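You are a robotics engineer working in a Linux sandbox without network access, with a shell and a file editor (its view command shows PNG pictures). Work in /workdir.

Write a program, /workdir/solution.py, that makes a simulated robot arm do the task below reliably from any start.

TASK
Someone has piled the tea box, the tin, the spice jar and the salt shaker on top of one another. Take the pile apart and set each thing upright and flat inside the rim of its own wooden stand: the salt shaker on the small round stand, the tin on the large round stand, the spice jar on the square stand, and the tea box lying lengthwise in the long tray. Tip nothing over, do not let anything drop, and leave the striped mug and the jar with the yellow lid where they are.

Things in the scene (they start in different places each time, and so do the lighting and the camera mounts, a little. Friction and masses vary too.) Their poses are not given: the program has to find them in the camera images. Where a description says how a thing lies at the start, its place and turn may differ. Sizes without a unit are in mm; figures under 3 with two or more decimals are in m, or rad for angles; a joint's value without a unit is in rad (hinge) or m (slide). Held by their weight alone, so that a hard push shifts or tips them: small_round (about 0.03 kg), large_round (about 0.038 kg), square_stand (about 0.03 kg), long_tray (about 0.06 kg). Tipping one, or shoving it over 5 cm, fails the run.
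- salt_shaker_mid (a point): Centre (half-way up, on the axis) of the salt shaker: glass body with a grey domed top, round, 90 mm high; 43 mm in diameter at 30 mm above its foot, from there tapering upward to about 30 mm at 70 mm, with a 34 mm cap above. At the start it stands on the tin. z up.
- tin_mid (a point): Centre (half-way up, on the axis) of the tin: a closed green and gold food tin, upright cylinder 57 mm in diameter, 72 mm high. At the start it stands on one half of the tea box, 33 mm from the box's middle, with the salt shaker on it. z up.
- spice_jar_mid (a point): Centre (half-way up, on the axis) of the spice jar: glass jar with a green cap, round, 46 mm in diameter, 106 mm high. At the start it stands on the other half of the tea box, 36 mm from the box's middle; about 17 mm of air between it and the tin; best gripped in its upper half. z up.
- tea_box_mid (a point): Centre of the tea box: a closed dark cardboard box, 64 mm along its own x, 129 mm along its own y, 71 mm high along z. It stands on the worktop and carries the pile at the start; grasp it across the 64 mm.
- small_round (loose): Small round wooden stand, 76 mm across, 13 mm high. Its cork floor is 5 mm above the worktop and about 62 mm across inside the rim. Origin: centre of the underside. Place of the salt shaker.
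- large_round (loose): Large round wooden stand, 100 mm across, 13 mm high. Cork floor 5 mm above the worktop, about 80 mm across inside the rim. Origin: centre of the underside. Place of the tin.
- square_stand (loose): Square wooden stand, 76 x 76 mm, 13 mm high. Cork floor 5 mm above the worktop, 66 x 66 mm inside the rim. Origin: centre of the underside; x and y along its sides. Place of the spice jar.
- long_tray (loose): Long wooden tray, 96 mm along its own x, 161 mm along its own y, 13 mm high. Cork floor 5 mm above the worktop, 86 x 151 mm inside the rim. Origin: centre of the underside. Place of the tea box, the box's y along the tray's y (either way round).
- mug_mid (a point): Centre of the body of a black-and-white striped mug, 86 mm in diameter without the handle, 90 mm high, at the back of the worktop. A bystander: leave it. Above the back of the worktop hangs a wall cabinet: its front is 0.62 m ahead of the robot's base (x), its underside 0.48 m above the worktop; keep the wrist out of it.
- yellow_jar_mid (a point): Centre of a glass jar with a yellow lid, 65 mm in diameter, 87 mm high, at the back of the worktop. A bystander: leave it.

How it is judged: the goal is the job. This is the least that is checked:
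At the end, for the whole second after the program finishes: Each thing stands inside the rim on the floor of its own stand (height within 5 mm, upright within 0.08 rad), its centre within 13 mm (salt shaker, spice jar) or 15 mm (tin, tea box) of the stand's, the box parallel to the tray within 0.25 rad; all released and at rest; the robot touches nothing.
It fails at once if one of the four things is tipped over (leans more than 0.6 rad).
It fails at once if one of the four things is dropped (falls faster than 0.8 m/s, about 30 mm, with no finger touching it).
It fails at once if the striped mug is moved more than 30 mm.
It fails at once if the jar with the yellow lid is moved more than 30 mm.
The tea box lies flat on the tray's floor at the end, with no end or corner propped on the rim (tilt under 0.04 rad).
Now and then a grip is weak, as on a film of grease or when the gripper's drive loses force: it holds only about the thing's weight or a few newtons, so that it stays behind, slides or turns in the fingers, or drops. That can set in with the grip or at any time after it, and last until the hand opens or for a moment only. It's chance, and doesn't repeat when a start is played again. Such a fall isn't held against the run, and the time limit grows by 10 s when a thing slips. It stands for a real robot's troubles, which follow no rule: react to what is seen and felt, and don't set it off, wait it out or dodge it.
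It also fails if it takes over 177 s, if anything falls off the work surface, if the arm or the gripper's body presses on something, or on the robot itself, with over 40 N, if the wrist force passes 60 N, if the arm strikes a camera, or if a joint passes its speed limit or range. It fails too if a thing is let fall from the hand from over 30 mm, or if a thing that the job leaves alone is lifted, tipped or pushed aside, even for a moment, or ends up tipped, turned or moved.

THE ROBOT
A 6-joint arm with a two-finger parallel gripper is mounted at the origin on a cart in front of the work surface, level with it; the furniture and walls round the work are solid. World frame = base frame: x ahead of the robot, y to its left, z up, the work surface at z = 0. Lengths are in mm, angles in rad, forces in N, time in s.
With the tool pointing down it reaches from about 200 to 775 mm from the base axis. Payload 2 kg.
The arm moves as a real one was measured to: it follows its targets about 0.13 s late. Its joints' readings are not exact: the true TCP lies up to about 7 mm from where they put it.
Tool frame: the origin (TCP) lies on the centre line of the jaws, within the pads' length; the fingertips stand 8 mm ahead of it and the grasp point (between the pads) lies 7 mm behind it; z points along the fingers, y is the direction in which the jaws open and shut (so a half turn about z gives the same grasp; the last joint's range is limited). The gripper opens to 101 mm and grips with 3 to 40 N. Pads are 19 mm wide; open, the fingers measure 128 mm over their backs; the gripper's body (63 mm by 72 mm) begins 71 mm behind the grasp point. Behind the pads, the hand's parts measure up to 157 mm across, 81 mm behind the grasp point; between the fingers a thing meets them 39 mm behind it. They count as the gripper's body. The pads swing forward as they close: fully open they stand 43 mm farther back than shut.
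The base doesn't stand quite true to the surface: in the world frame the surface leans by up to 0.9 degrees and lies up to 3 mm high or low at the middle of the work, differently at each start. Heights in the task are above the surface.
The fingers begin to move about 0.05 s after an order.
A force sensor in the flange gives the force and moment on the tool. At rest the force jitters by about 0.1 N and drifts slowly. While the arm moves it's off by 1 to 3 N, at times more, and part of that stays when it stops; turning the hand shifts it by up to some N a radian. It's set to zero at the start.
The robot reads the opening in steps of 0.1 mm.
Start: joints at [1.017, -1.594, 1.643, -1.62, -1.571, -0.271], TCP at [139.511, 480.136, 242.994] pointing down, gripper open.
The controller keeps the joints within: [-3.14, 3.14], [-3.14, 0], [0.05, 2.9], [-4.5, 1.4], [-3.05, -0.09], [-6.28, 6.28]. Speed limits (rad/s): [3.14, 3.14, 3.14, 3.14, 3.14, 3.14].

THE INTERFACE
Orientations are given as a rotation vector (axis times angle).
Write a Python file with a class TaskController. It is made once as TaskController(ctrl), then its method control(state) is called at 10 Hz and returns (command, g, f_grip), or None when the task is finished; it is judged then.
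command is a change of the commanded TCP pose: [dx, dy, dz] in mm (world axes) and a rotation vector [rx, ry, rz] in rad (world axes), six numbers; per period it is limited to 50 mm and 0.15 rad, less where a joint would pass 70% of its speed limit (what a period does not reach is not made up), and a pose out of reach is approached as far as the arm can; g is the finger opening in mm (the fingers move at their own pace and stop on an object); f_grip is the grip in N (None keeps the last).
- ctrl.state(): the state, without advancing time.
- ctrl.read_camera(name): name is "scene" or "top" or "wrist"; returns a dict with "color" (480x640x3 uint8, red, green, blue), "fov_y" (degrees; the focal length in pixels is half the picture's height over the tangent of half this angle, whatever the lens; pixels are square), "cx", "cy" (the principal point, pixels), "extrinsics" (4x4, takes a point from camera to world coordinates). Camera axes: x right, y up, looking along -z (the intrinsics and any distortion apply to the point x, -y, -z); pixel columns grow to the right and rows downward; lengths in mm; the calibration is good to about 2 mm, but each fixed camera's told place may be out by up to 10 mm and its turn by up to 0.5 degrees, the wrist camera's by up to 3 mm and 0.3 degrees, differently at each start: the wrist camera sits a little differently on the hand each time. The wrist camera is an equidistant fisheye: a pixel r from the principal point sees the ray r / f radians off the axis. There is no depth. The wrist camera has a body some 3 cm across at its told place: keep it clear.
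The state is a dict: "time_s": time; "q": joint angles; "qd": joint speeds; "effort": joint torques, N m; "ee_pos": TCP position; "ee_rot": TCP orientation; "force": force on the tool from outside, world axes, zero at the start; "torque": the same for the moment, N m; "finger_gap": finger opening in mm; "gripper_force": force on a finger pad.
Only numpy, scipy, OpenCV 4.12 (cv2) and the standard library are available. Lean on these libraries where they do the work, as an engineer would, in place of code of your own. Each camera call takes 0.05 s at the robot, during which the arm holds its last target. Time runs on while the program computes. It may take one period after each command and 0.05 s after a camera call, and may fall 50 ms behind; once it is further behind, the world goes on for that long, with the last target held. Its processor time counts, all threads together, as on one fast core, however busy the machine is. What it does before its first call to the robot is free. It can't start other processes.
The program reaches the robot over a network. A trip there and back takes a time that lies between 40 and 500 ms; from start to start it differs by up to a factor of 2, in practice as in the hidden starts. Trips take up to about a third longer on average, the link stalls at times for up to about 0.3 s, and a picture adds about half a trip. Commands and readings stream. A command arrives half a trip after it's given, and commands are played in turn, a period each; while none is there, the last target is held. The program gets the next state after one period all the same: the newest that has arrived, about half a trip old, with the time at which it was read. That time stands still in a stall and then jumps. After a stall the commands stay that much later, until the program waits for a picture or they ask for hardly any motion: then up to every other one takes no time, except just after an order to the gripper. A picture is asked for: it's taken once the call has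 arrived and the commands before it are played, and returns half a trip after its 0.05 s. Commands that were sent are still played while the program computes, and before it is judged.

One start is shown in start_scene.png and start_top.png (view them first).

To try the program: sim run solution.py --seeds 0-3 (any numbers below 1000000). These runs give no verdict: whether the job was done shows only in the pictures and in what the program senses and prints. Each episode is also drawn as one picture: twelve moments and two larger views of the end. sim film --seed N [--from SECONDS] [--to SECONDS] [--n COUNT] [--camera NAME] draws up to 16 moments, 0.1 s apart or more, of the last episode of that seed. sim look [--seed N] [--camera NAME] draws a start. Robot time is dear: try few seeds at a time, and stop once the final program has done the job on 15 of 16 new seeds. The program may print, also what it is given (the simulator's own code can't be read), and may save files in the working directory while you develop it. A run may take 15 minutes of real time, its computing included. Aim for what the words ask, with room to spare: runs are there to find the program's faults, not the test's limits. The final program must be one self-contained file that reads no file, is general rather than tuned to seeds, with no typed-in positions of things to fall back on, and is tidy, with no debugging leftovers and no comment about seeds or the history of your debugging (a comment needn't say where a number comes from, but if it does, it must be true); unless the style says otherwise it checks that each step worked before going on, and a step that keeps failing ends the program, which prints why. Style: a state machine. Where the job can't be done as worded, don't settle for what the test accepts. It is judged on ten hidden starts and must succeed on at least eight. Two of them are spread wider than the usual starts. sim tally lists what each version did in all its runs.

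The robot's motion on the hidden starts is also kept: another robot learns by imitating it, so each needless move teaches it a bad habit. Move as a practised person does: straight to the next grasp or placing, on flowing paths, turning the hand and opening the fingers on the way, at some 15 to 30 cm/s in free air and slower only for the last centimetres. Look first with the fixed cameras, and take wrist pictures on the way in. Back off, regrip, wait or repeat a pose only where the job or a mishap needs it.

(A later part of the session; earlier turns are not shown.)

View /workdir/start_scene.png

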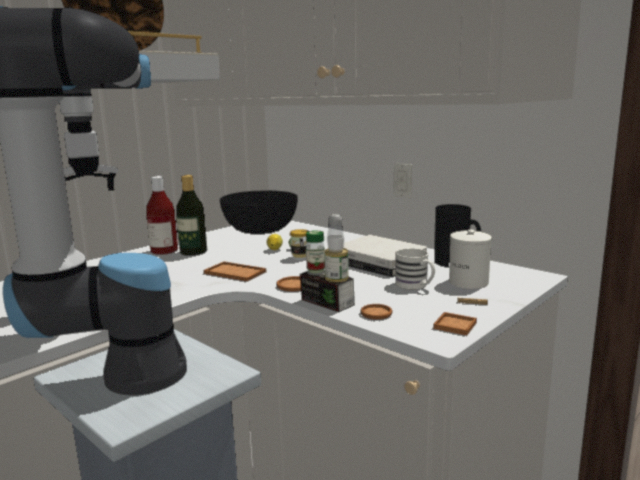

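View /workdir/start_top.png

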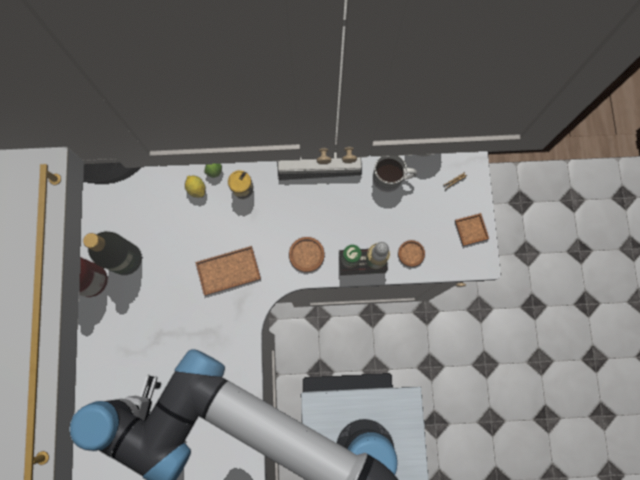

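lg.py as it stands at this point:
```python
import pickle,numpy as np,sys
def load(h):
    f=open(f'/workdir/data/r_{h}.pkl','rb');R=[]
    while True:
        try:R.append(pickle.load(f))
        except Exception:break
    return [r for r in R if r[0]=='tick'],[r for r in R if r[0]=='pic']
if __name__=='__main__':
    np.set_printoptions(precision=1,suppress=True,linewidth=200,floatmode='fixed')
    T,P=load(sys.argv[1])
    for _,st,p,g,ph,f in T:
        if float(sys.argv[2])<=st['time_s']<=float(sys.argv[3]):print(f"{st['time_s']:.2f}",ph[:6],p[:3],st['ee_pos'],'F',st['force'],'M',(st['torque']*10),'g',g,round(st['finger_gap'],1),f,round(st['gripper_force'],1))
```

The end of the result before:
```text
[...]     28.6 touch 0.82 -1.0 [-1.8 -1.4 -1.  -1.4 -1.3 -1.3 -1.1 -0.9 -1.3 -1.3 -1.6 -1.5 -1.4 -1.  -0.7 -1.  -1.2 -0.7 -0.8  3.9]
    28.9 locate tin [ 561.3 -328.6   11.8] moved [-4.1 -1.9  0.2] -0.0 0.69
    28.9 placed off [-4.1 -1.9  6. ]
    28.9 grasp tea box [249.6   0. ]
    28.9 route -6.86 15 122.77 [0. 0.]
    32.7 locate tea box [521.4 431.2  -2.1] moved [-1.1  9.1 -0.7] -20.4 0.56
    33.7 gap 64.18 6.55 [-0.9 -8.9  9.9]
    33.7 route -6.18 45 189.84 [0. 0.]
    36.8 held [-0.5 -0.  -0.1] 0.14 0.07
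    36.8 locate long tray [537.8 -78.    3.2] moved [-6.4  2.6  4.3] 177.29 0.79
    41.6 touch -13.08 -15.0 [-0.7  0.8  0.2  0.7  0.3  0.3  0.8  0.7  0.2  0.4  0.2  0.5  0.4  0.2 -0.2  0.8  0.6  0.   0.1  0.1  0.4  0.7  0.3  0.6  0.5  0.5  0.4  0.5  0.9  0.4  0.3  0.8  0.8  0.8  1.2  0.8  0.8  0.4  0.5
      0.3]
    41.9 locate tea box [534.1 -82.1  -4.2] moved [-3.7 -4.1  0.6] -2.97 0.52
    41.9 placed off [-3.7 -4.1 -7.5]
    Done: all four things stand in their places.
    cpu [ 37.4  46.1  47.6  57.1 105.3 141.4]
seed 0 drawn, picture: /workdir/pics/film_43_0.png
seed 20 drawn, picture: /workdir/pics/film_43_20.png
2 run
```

```bash
cd /workdir; python3 lg.py 756bac 28 33; echo; python3 lg.py 5e02f9 32.5 37; echo; python3 lg.py 756bac 3.6 5.6;python3 lg.py 756bac 9.3 10.6; cat > show.py <<'E'
import sys,lg
exec(open('solution.py').read())
def show(h,idx,k=2,crop=(100,0,540,400),cols=3,out='a.png'):
    T,P=lg.load(h);ims=[]
    for i in idx:
        _,n,ph,r,W,H,thing,st,eye=P[i]
        im=cv2.resize((255*(r['color'][...,::-1]/255.)**.75).astype(np.uint8),None,fx=k,fy=k,interpolation=2)
        x0,y0,x1,y1=[int(k*c) for c in crop];im=im[y0:y1,x0:x1].copy()
        cv2.putText(im,f"{i} {ph} {thing} {st['time_s']:.1f}",(5,20),0,.7,(0,0,255),2);ims.append(im)
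    while len(ims)%cols:ims.append(0*ims[0])
    return np.vstack([np.hstack(ims[i:i+cols]) for i in range(0,len(ims),cols)])
if __name__=='__main__':
    cv2.imwrite('a.png',np.vstack([show(h,range(-4,0),1.1,cols=4) for h in ('756bac','5e02f9')]))
E
python3 show.py
```

View /workdir/a.png

```text
28.02 APPROA [547.5  81.9  96.6] [545.1   1.9 109.8] F [ -1.8 -10.0   1.2] M [-3.8  0.9 -1.0] g 86.0 86.0 12.0 0.0
28.42 APPROA [547.4  93.1  89.1] [547.2  76.8  98.6] F [ -3.3 -10.1   0.5] M [-2.4  0.5 -0.9] g 86.0 86.0 12.0 0.0
28.42 APPROA [546.2 105.5  73.8] [547.2  76.8  98.6] F [ -3.3 -10.1   0.5] M [-2.4  0.5 -0.9] g 86.0 86.0 12.0 0.0
28.73 APPROA [545.3 110.4  59.2] [547.4  80.4  97.4] F [ -1.6 -10.7  -0.0] M [-3.8  0.5 -0.9] g 86.0 86.0 12.0 0.0
28.80 APPROA [545.3 111.2  47.5] [547.4  80.4  97.4] F [ -1.5 -10.9  -0.0] M [-3.9  0.5 -0.8] g 86.0 86.0 12.0 0.0
28.92 APPROA [545.4 111.4  35.0] [547.6  82.1  96.4] F [ -1.7 -11.8   0.4] M [-5.2  0.3 -1.0] g 86.0 86.0 12.0 0.0
29.02 APPROA [545.4 111.4  27.3] [547.6  89.6  90.9] F [ -0.8 -10.5   2.0] M [-4.3  0.3 -1.0] g 86.0 86.0 12.0 0.0
29.12 APPROA [545.4 111.4  24.3] [546.9 100.2  79.3] F [-0.2 -9.7  1.2] M [-2.9  0.6 -1.0] g 86.0 86.0 12.0 0.0
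29.22 GRASP [545.4 111.4  24.3] [545.9 107.4  65.3] F [ -1.1 -11.6  -0.2] M [-2.8  0.7 -0.9] g 0.0 86.0 12.0 0.0
29.32 GRASP [545.4 111.4  24.3] [545.5 110.4  51.4] F [ -0.9 -11.2   1.5] M [-3.5  0.5 -1.0] g 0.0 86.0 12.0 0.0
29.42 GRASP [545.4 111.4  24.3] [545.4 111.1  40.4] F [ -1.7 -11.2   1.2] M [-3.7  0.4 -1.0] g 0.0 86.0 12.0 0.0
29.50 GRASP [545.4 111.4  24.3] [545.3 111.3  32.4] F [-2.5 -9.4 -0.1] M [-3.8  0.5 -1.0] g 0.0 86.0 12.0 0.0
29.62 GRASP [545.4 111.4  24.3] [545.3 111.4  26.0] F [ -1.7 -10.0  -1.9] M [-3.8  0.3 -1.0] g 0.0 82.1 12.0 0.0
29.72 GRASP [545.4 111.4  24.3] [545.2 111.4  24.7] F [ -3.9 -10.2  16.4] M [-2.9 10.6 -1.0] g 0.0 70.9 12.0 0.0
29.80 GRASP [545.4 111.4  24.3] [545.8 111.4  25.2] F [-7.0 -9.9 16.8] M [-2.9 17.2 -1.0] g 0.0 69.7 12.0 0.0
29.93 GRASP [545.4 111.4  24.3] [545.9 111.4  25.3] F [-7.1 -9.9 17.1] M [-2.8 17.9 -0.9] g 0.0 69.4 12.0 0.0
30.01 GRASP [545.4 111.4  24.3] [545.9 111.4  25.3] F [ -7.1 -10.0  17.4] M [-3.0 18.0 -0.9] g 0.0 69.3 12.0 0.0
30.12 GRASP [545.4 111.4  24.3] [545.9 111.4  25.4] F [-7.2 -9.8 17.3] M [-3.1 18.1 -1.0] g 0.0 69.3 12.0 0.0
30.15 GRASP [545.4 111.4  24.3] [545.9 111.4  25.4] F [ -7.3 -10.2  17.4] M [-2.9 18.1 -1.0] g 0.0 69.3 12.0 0.0
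30.15 GRASP [545.4 111.4  24.3] [545.9 111.4  25.4] F [ -7.3 -10.2  17.4] M [-2.9 18.1 -1.0] g 0.0 69.3 12.0 0.0
30.41 GRASP [545.4 111.4  24.3] [545.9 111.4  25.4] F [ -7.2 -10.1  17.3] M [-3.1 18.0 -0.9] g 0.0 69.3 12.0 0.0
30.52 GRASP [545.4 111.4  24.3] [545.9 111.4  25.4] F [ -7.0 -10.1  17.3] M [-3.0 18.0 -1.0] g 0.0 69.3 12.0 0.0
30.62 GRASP [545.4 111.4  24.3] [545.9 111.4  25.4] F [-7.2 -9.9 17.6] M [-2.9 18.0 -1.1] g 0.0 69.3 12.0 0.0
30.73 GRASP [545.4 111.4  24.3] [545.9 111.4  25.4] F [ -7.0 -10.1  17.3] M [-2.9 18.1 -0.9] g 0.0 69.3 12.0 0.0
30.82 GRASP [545.4 111.4  24.3] [545.9 111.4  25.4] F [ -7.2 -10.1  17.3] M [-3.0 18.0 -0.9] g 0.0 69.3 12.0 0.0
30.89 GRASP [545.4 111.4  24.3] [545.9 111.4  25.4] F [ -7.3 -10.0  17.5] M [-2.9 18.0 -1.0] g 0.0 69.3 12.0 0.0
31.02 GRASP [545.4 111.4  24.3] [545.9 111.4  25.4] F [ -7.1 -10.0  17.3] M [-3.1 18.0 -1.1] g 0.0 69.3 12.0 0.0
31.10 GRASP [545.4 111.4  24.3] [545.9 111.4  25.4] F [-7.2 -9.9 17.6] M [-3.0 18.0 -1.0] g 0.0 69.3 12.0 0.0
31.22 CARRY [545.3 111.4  27.8] [545.9 111.4  25.4] F [ -7.1 -10.1  17.5] M [-3.0 18.0 -0.9] g 0.0 69.3 12.0 0.0
31.59 CARRY [545.3 111.6  37.2] [545.9 111.4  25.4] F [-7.1 -9.9 17.4] M [-3.0 17.9 -0.9] g 0.0 69.3 12.0 0.0
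31.68 CARRY [545.0 112.6  52.3] [545.9 111.4  25.4] F [-6.2 -9.9 15.6] M [-2.8 15.1 -0.9] g 0.0 69.3 12.0 0.0
31.79 CARRY [543.9 115.9  74.0] [545.8 111.5  27.1] F [-5.1 -9.8 14.5] M [-2.7 12.1 -1.0] g 0.0 67.0 12.0 0.0
31.82 CARRY [541.5 123.6 100.2] [545.8 111.5  28.0] F [ -4.2 -10.2  13.9] M [-3.1 11.1 -0.7] g 0.0 65.7 12.0 0.0
32.01 CARRY [537.4 136.5 124.4] [545.0 112.2  44.7] F [-2.2 -9.7 -0.8] M [-3.2  0.2 -0.8] g 0.0 63.8 12.0 12.4
32.11 CARRY [531.5 155.1 144.1] [545.1 112.5  50.7] F [ -1.3 -10.6  -3.8] M [-3.9 -0.3 -1.0] g 0.0 63.8 12.0 12.5
32.18 CARRY [524.3 177.8 158.2] [544.2 113.4  57.1] F [ -1.2 -10.6  -4.1] M [-3.9  0.3 -0.9] g 0.0 63.8 12.0 12.5
32.31 CARRY [516.4 202.8 167.3] [543.0 118.8  81.7] F [  0.5 -12.6  -5.6] M [-4.8 -0.1 -0.9] g 0.0 63.8 12.0 12.4
32.40 CARRY [508.2 228.8 172.9] [540.7 127.1 103.9] F [ -1.3 -10.7  -2.5] M [-4.7  0.0 -1.0] g 0.0 63.8 12.0 12.4
32.48 CARRY [499.8 255.1 176.1] [537.3 138.4 123.1] F [-0.8 -9.6  0.2] M [-4.7 -0.1 -1.0] g 0.0 63.8 12.0 12.4
32.61 CARRY [491.5 281.6 177.5] [529.9 162.0 146.4] F [ -2.2 -12.5  -1.3] M [-4.6  0.3 -1.0] g 0.0 63.8 12.0 12.4
32.70 CARRY [483.1 308.1 177.5] [523.3 183.0 158.4] F [ -0.3 -10.5  -1.6] M [-4.0  0.2 -0.9] g 0.0 63.8 12.0 12.4
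32.81 CARRY [474.7 334.6 176.0] [514.7 209.9 167.7] F [ -1.5 -11.6  -1.4] M [-3.8  0.5 -1.0] g 0.0 63.8 12.0 12.4
32.89 CARRY [466.4 360.9 172.8] [507.8 231.4 172.2] F [  0.1 -12.4  -3.4] M [-3.6  0.3 -1.0] g 0.0 63.8 12.0 12.4
32.99 CARRY [458.1 386.8 167.2] [499.5 257.6 175.4] F [ -2.1 -11.4  -3.0] M [-3.4  0.2 -0.8] g 0.0 63.8 12.0 12.4

32.69 APPROA [522.7 416.5  85.2] [523.4 403.3  97.4] F [ 1.6 -7.2  0.1] M [-0.3 -0.3  1.1] g 86.0 86.0 12.0 0.0
32.78 APPROA [521.7 428.1  67.3] [523.4 404.6  96.9] F [ 1.4 -7.5  0.5] M [-0.8 -0.2  1.0] g 86.0 86.0 12.0 0.0
32.88 APPROA [521.5 431.0  48.9] [523.6 407.1  94.9] F [ 2.0 -8.3  1.2] M [-2.0 -0.3  1.1] g 86.0 86.0 12.0 0.0
32.98 APPROA [521.4 431.2  35.5] [523.2 415.8  85.3] F [ 1.0 -8.2 -2.1] M [-1.2 -0.3  1.1] g 86.0 86.0 12.0 0.0
33.08 APPROA [521.4 431.2  27.4] [522.3 424.5  71.0] F [ 0.9 -6.0  1.2] M [0.3 0.1 0.9] g 86.0 86.0 12.0 0.0
33.17 APPROA [521.4 431.2  24.3] [521.6 429.3  54.2] F [ 1.3 -7.9  0.3] M [-0.1 -0.0  1.0] g 86.0 86.0 12.0 0.0
33.28 GRASP [521.4 431.2  24.3] [521.4 430.8  39.5] F [ 1.5 -6.3  0.6] M [-0.6 -0.1  1.1] g 0.0 86.0 12.0 0.0
33.38 GRASP [521.4 431.2  24.3] [521.3 431.1  30.3] F [ 1.2 -8.4  0.5] M [-0.8 -0.1  1.2] g 0.0 86.0 12.0 0.0
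33.48 GRASP [521.4 431.2  24.3] [521.3 431.2  25.8] F [ 1.5 -7.6  0.3] M [-0.7 -0.2  1.3] g 0.0 81.1 12.0 0.0
33.58 GRASP [521.4 431.2  24.3] [521.4 431.2  24.5] F [ 1.8 -8.3  0.2] M [-0.8 -0.4  1.2] g 0.0 68.3 12.0 0.0
33.67 CARRY [521.4 431.2  28.0] [521.7 431.6  25.2] F [-0.9 -8.9  9.9] M [-2.6  5.5  0.4] g 0.0 64.2 12.0 6.5
33.98 CARRY [521.4 431.0  38.1] [521.8 431.7  25.2] F [-1.3 -8.3  9.8] M [-0.7  6.8  0.6] g 0.0 64.2 12.0 6.8
34.08 CARRY [521.5 429.9  54.4] [521.7 431.6  25.5] F [ 2.1 -7.9  3.5] M [-0.2 -3.0  1.0] g 0.0 64.1 12.0 9.3
34.11 CARRY [521.7 426.4  77.9] [521.7 431.4  25.9] F [ 3.0 -8.9  2.2] M [-2.3 -4.8  1.0] g 0.0 64.0 12.0 11.2
34.11 CARRY [522.0 418.5 105.4] [521.7 431.4  25.9] F [ 3.0 -8.9  2.2] M [-2.3 -4.8  1.0] g 0.0 64.0 12.0 11.2
34.38 CARRY [522.6 404.7 130.5] [521.5 431.1  37.2] F [ 1.2 -7.6 -1.0] M [-0.7 -0.9  1.2] g 0.0 63.8 12.0 14.3
34.48 CARRY [523.5 384.0 150.2] [521.2 430.8  39.2] F [ 1.6 -7.9 -3.4] M [-0.6 -0.7  1.2] g 0.0 63.8 12.0 14.3
34.58 CARRY [524.7 358.9 164.0] [521.1 429.8  50.7] F [ 1.0 -7.3 -1.3] M [-0.2  0.2  0.9] g 0.0 63.7 12.0 14.1
34.67 CARRY [525.9 331.8 173.3] [521.5 427.2  69.1] F [ 0.3 -8.2 -1.1] M [0.5 0.6 1.1] g 0.0 63.2 12.0 12.9
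34.77 CARRY [527.1 303.9 179.5] [522.2 420.2  96.6] F [ 2.3 -8.2 -0.2] M [ 0.2 -0.2  1.2] g 0.0 44.7 12.0 0.0
34.86 CARRY [528.3 275.6 183.7] [522.8 410.6 117.8] F [ 1.3 -6.8  1.3] M [0.6 0.0 1.0] g 0.0 29.0 12.0 0.0
34.98 CARRY [529.6 247.2 186.6] [523.8 389.7 142.9] F [ 0.8 -9.0 -0.5] M [-0.0 -0.4  1.2] g 0.0 5.5 12.0 0.0
35.08 CARRY [530.7 218.7 188.5] [524.9 366.4 158.7] F [ 1.0 -7.0  1.2] M [-0.3 -0.2  1.1] g 0.0 0.0 12.0 0.0
35.17 CARRY [531.7 190.1 189.5] [526.0 342.5 168.9] F [ 1.8 -9.2  0.9] M [-0.5 -0.1  1.3] g 0.0 -0.0 12.0 0.0
35.27 CARRY [532.4 161.5 189.8] [527.2 315.1 176.6] F [ 1.6 -8.4  0.7] M [-0.6 -0.2  1.0] g 0.0 -0.0 12.0 0.0
35.30 CARRY [533.0 132.9 189.4] [527.6 305.8 178.6] F [ 1.8 -7.2  1.3] M [-0.7 -0.3  1.1] g 0.0 -0.0 12.0 0.0
35.48 CARRY [533.3 104.3 188.3] [529.7 256.3 185.5] F [ 1.5 -5.9  1.2] M [-0.7 -0.3  1.1] g 0.0 -0.0 12.0 0.0
35.58 CARRY [533.7  75.8 186.3] [530.9 227.8 187.8] F [ 0.4 -5.5 -0.6] M [-0.9 -0.2  1.1] g 0.0 -0.0 12.0 0.0
35.67 CARRY [534.3  47.3 183.2] [531.8 201.7 189.1] F [ 2.5 -5.8 -0.1] M [-0.8 -0.3  1.3] g 0.0 -0.0 12.0 0.0
35.76 CARRY [535.2  19.0 178.6] [532.6 175.5 189.6] F [ 3.1 -5.8 -0.8] M [-0.9 -0.3  1.0] g 0.0 -0.0 12.0 0.0
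35.87 CARRY [536.7  -8.7 171.5] [533.3 144.5 189.5] F [ 1.6 -7.6  1.0] M [-0.9 -0.5  1.2] g 0.0 -0.0 12.0 0.0
35.98 CARRY [538.8 -34.5 160.7] [533.8 113.6 188.5] F [ 2.2 -7.0  0.9] M [-0.7 -0.4  1.1] g 0.0 -0.0 12.0 0.0
36.07 CARRY [540.6 -52.3 148.0] [534.1  87.4 187.0] F [ 1.5 -8.1 -1.3] M [-0.9 -0.4  1.2] g 0.0 -0.0 12.0 0.0
36.17 CARRY [541.7 -61.8 137.0] [534.7  56.6 184.0] F [ 3.0 -7.8  1.2] M [-0.9 -0.2  1.2] g 0.0 -0.0 12.0 0.0
36.27 CARRY [541.9 -63.3 134.7] [535.6  28.3 179.7] F [ 3.9 -7.8  1.5] M [-0.7 -0.2  1.2] g 0.0 -0.0 12.0 0.0
36.76 CARRY [542.2 -69.3 123.2] [541.4 -60.4 138.3] F [ 1.8 -7.8 -0.4] M [-1.6 -0.5  1.2] g 0.0 -0.0 12.0 0.0
36.87 CARRY [541.0 -74.9 104.8] [541.7 -61.9 136.9] F [ 2.7 -6.7  1.0] M [-0.7 -0.1  1.2] g 0.0 -0.0 12.0 0.0
36.96 CARRY [538.8 -77.3  84.1] [542.0 -63.5 134.4] F [ 2.6 -5.8  1.5] M [-0.2 -0.0  1.2] g 0.0 -0.0 12.0 0.0

3.65 APPROA [537.9  68.3 234.5] [520.4  94.7 279.3] F [-7.7 -3.6 -0.6] M [-0.4  4.1 -0.5] g 57.5 57.5 12.0 0.0
3.73 APPROA [538.3  67.9 223.8] [526.5  87.4 273.3] F [-6.4 -4.6 -0.5] M [-1.8  3.1 -0.5] g 57.5 57.5 12.0 0.0
3.87 APPROA [538.4  67.7 212.3] [534.3  76.0 257.3] F [-5.5 -4.5 -0.9] M [-2.0  3.1 -0.6] g 57.5 57.5 12.0 0.0
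3.96 APPROA [538.4  67.7 205.0] [536.8  71.0 243.9] F [-6.8 -4.2 -0.9] M [-2.1  3.4 -0.6] g 57.5 57.5 12.0 0.0
4.06 APPROA [538.4  67.7 202.2] [537.9  68.7 231.3] F [-6.4 -5.1  0.8] M [-1.4  3.6 -0.7] g 57.5 57.5 12.0 0.0
4.17 GRASP [538.4  67.7 202.2] [538.3  67.9 219.0] F [-6.9 -5.9 -0.8] M [-1.4  3.7 -0.6] g 0.0 57.5 12.0 0.0
4.26 GRASP [538.4  67.7 202.2] [538.4  67.8 210.5] F [-5.8 -5.9 -0.2] M [-1.6  3.4 -0.5] g 0.0 57.5 12.0 0.0
4.37 GRASP [538.4  67.7 202.2] [538.3  67.7 204.5] F [-7.4 -4.8 -1.8] M [-1.4  3.7 -0.5] g 0.0 56.3 12.0 0.0
4.45 GRASP [538.4  67.7 202.2] [538.4  67.7 202.8] F [-6.4 -4.6 -1.4] M [-1.4  3.5 -0.5] g 0.0 46.2 12.0 0.0
4.55 CARRY [538.4  67.7 205.8] [538.6  67.8 202.5] F [-8.0 -3.8  5.6] M [ 0.6  7.2 -0.3] g 0.0 35.6 12.0 10.2
4.91 CARRY [538.4  66.4 215.0] [538.6  67.8 202.6] F [-7.9 -4.3  4.6] M [ 0.1  6.9 -0.6] g 0.0 35.6 12.0 10.5
5.02 CARRY [538.5  57.9 220.1] [538.5  67.8 202.7] F [-6.9 -4.7 -0.4] M [-0.3  4.3 -0.5] g 0.0 35.5 12.0 11.0
5.12 CARRY [538.5  40.8 221.3] [538.3  67.7 204.9] F [-7.5 -4.8 -2.6] M [-1.2  4.2 -0.6] g 0.0 35.5 12.0 11.1
5.21 CARRY [538.6  16.5 220.0] [538.4  66.6 210.9] F [-6.6 -5.1 -1.9] M [-0.2  3.9 -0.4] g 0.0 35.5 12.0 11.1
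5.31 CARRY [538.7 -11.6 217.1] [538.5  61.4 217.0] F [-5.8 -4.4 -2.5] M [ 0.4  3.7 -0.2] g 0.0 35.5 12.0 11.1
5.38 CARRY [538.8 -39.8 213.6] [538.6  54.8 219.3] F [-6.8 -3.3 -1.1] M [ 0.1  3.8 -0.4] g 0.0 35.5 12.0 11.1
5.51 CARRY [538.9 -67.8 209.7] [538.8  31.0 220.3] F [-7.4 -5.1 -0.7] M [ 0.1  3.8 -0.5] g 0.0 35.5 12.0 11.1
9.38 SET_DO [ 537.9 -309.2   61.6] [ 537.8 -309.2   64.2] F [-6.4 -4.7 -1.0] M [-1.5  3.9 -0.5] g 0.0 35.5 12.0 11.1
9.45 SET_DO [ 537.9 -309.2   60.9] [ 537.8 -309.2   63.6] F [-6.7 -4.8 -1.2] M [-1.6  3.9 -0.5] g 0.0 35.5 12.0 11.1
9.58 SET_DO [ 537.9 -309.2   60.2] [ 537.8 -309.2   62.7] F [-6.6 -5.0 -1.3] M [-1.5  3.9 -0.5] g 0.0 35.5 12.0 11.1
9.68 RELEAS [ 537.9 -309.2   62.4] [ 538.0 -309.3   62.4] F [-8.5 -3.7  6.8] M [ 4.4  8.0 -0.2] g 57.5 35.5 12.0 12.3
9.77 RELEAS [ 537.9 -309.2   62.4] [ 538.2 -309.4   62.2] F [-9.8 -3.0 11.2] M [ 5.3 10.4 -0.1] g 57.5 35.5 12.0 13.0
9.86 RELEAS [ 537.9 -309.2   62.4] [ 538.4 -309.5   62.1] F [-11.7  -0.9  19.0] M [12.8 14.9  0.2] g 57.5 35.5 12.0 14.1
9.97 APPROA [ 537.9 -309.2   66.2] [ 537.9 -309.2   61.4] F [-7.2 -5.2  0.1] M [-1.7  3.9 -0.5] g 57.5 46.7 12.0 0.0
10.33 APPROA [ 537.9 -309.2   77.2] [ 537.9 -309.2   62.4] F [-6.5 -4.9 -0.3] M [-1.6  3.7 -0.4] g 57.5 57.5 12.0 0.0
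10.43 APPROA [ 537.9 -308.7   90.8] [ 537.8 -309.2   62.5] F [-6.3 -4.9 -0.5] M [-1.6  3.7 -0.5] g 57.5 57.5 12.0 0.0
10.53 APPROA [ 537.9 -307.3  108.3] [ 537.8 -309.2   65.0] F [-6.5 -5.0 -1.1] M [-1.6  3.9 -0.6] g 68.0 57.5 12.0 0.0
```

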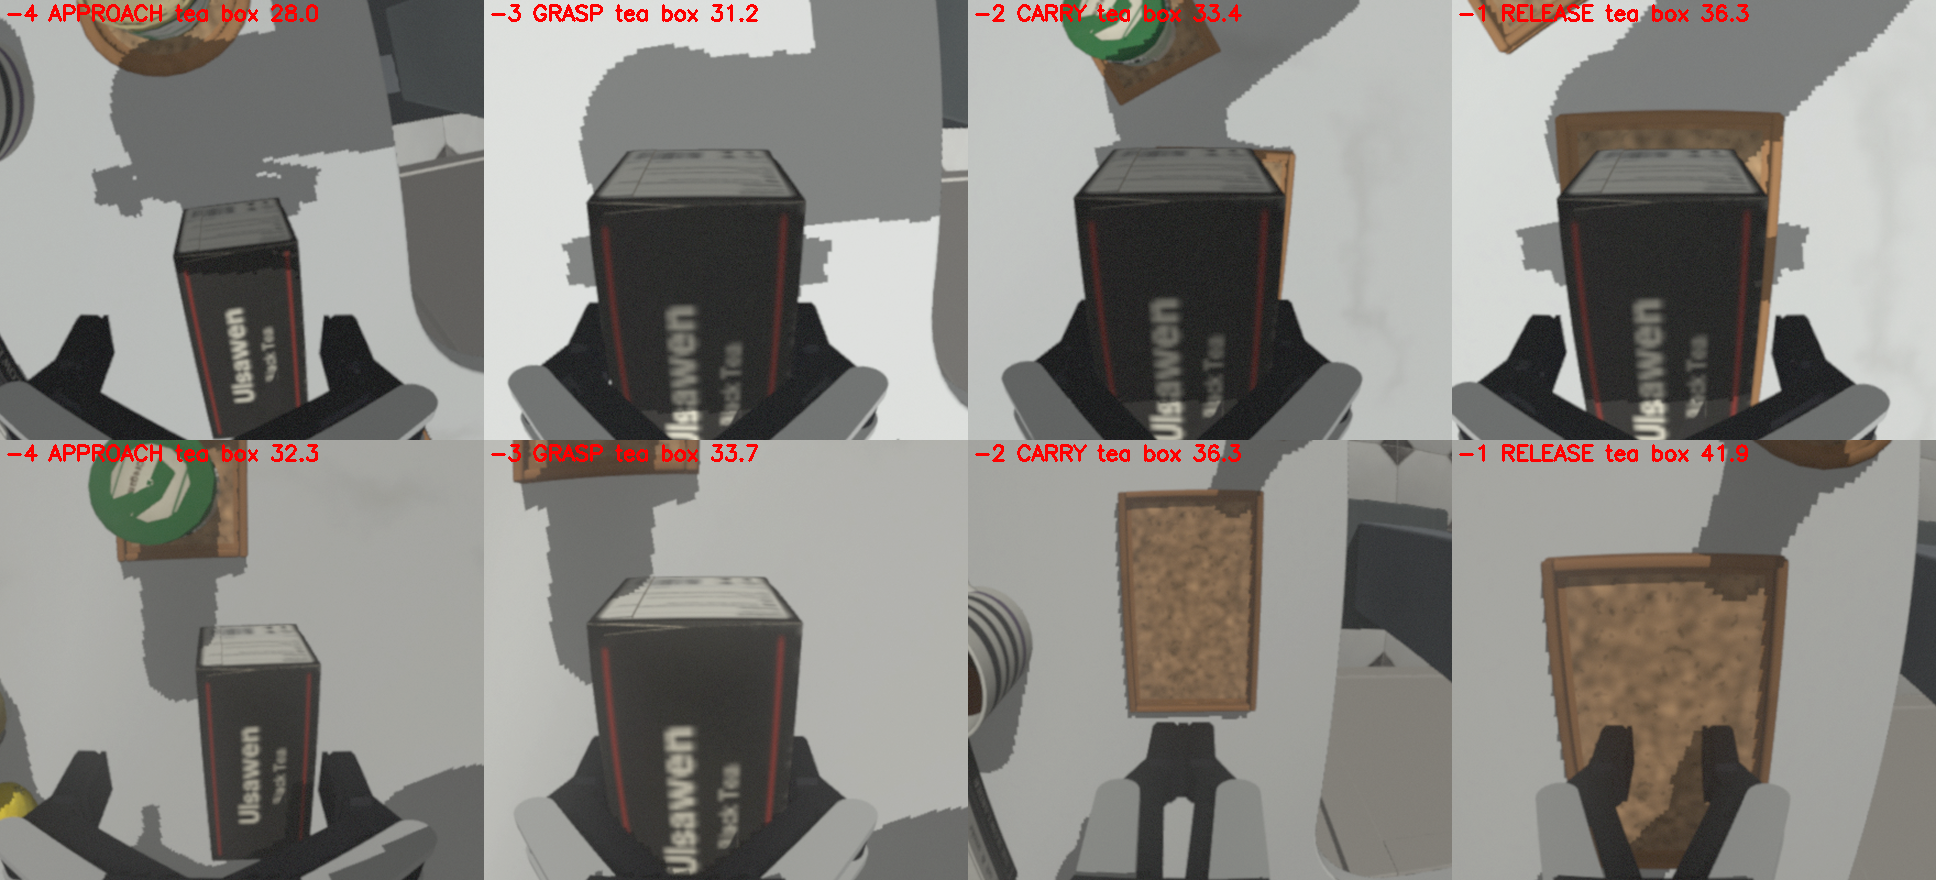

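```bash
cd /workdir; cat > t4.py <<'E'
import sys,lg
exec(open('solution.py').read())
np.set_printoptions(precision=1,suppress=True,linewidth=200)
ims=[]
for h,z in (('756bac',2.),('5e02f9',-1.3)):
  T,P=lg.load(h)
  for i in (2,-4,-3):
    _,n,ph,r,W,H,thing,st,eye=P[i]
    pic=Picture(r,True);Rt=Rotation.from_rotvec(st['ee_rot']).as_matrix();pic.eye=pic.eye+Rt@eye
    pos,rot=P[-3][4]['tea box'] if i<0 else P[3][4]['tea box'];pos=pos.copy();pos[2]=z
    k=4;im=cv2.resize((255*(r['color'][...,::-1]/255.)**.6).astype(np.uint8),None,fx=k,fy=k,interpolation=2)
    C=np.array([[a,b,c] for a in (-32,32) for b in (-64.5,64.5) for c in (0,71)])
    for a in C:
      for b in C:
        if (a!=b).sum()==1:
          for p in pic.project(np.linspace(a,b,20)@rot.T+pos):cv2.circle(im,tuple(((p+.5)*k-.5).round().astype(int)),2,(255,0,255),-1)
    m=(pic.project(pos+50*UP)*k).astype(int);m=np.maximum(m,[450,600]);ims.append(im[m[1]-600:m[1]+500,m[0]-450:m[0]+450])
cv2.imwrite('a.png',cv2.resize(np.vstack([np.hstack(ims[:3]),np.hstack(ims[3:])]),None,fx=.72,fy=.72,interpolation=cv2.INTER_AREA))
E
python3 t4.py
```

View /workdir/a.png

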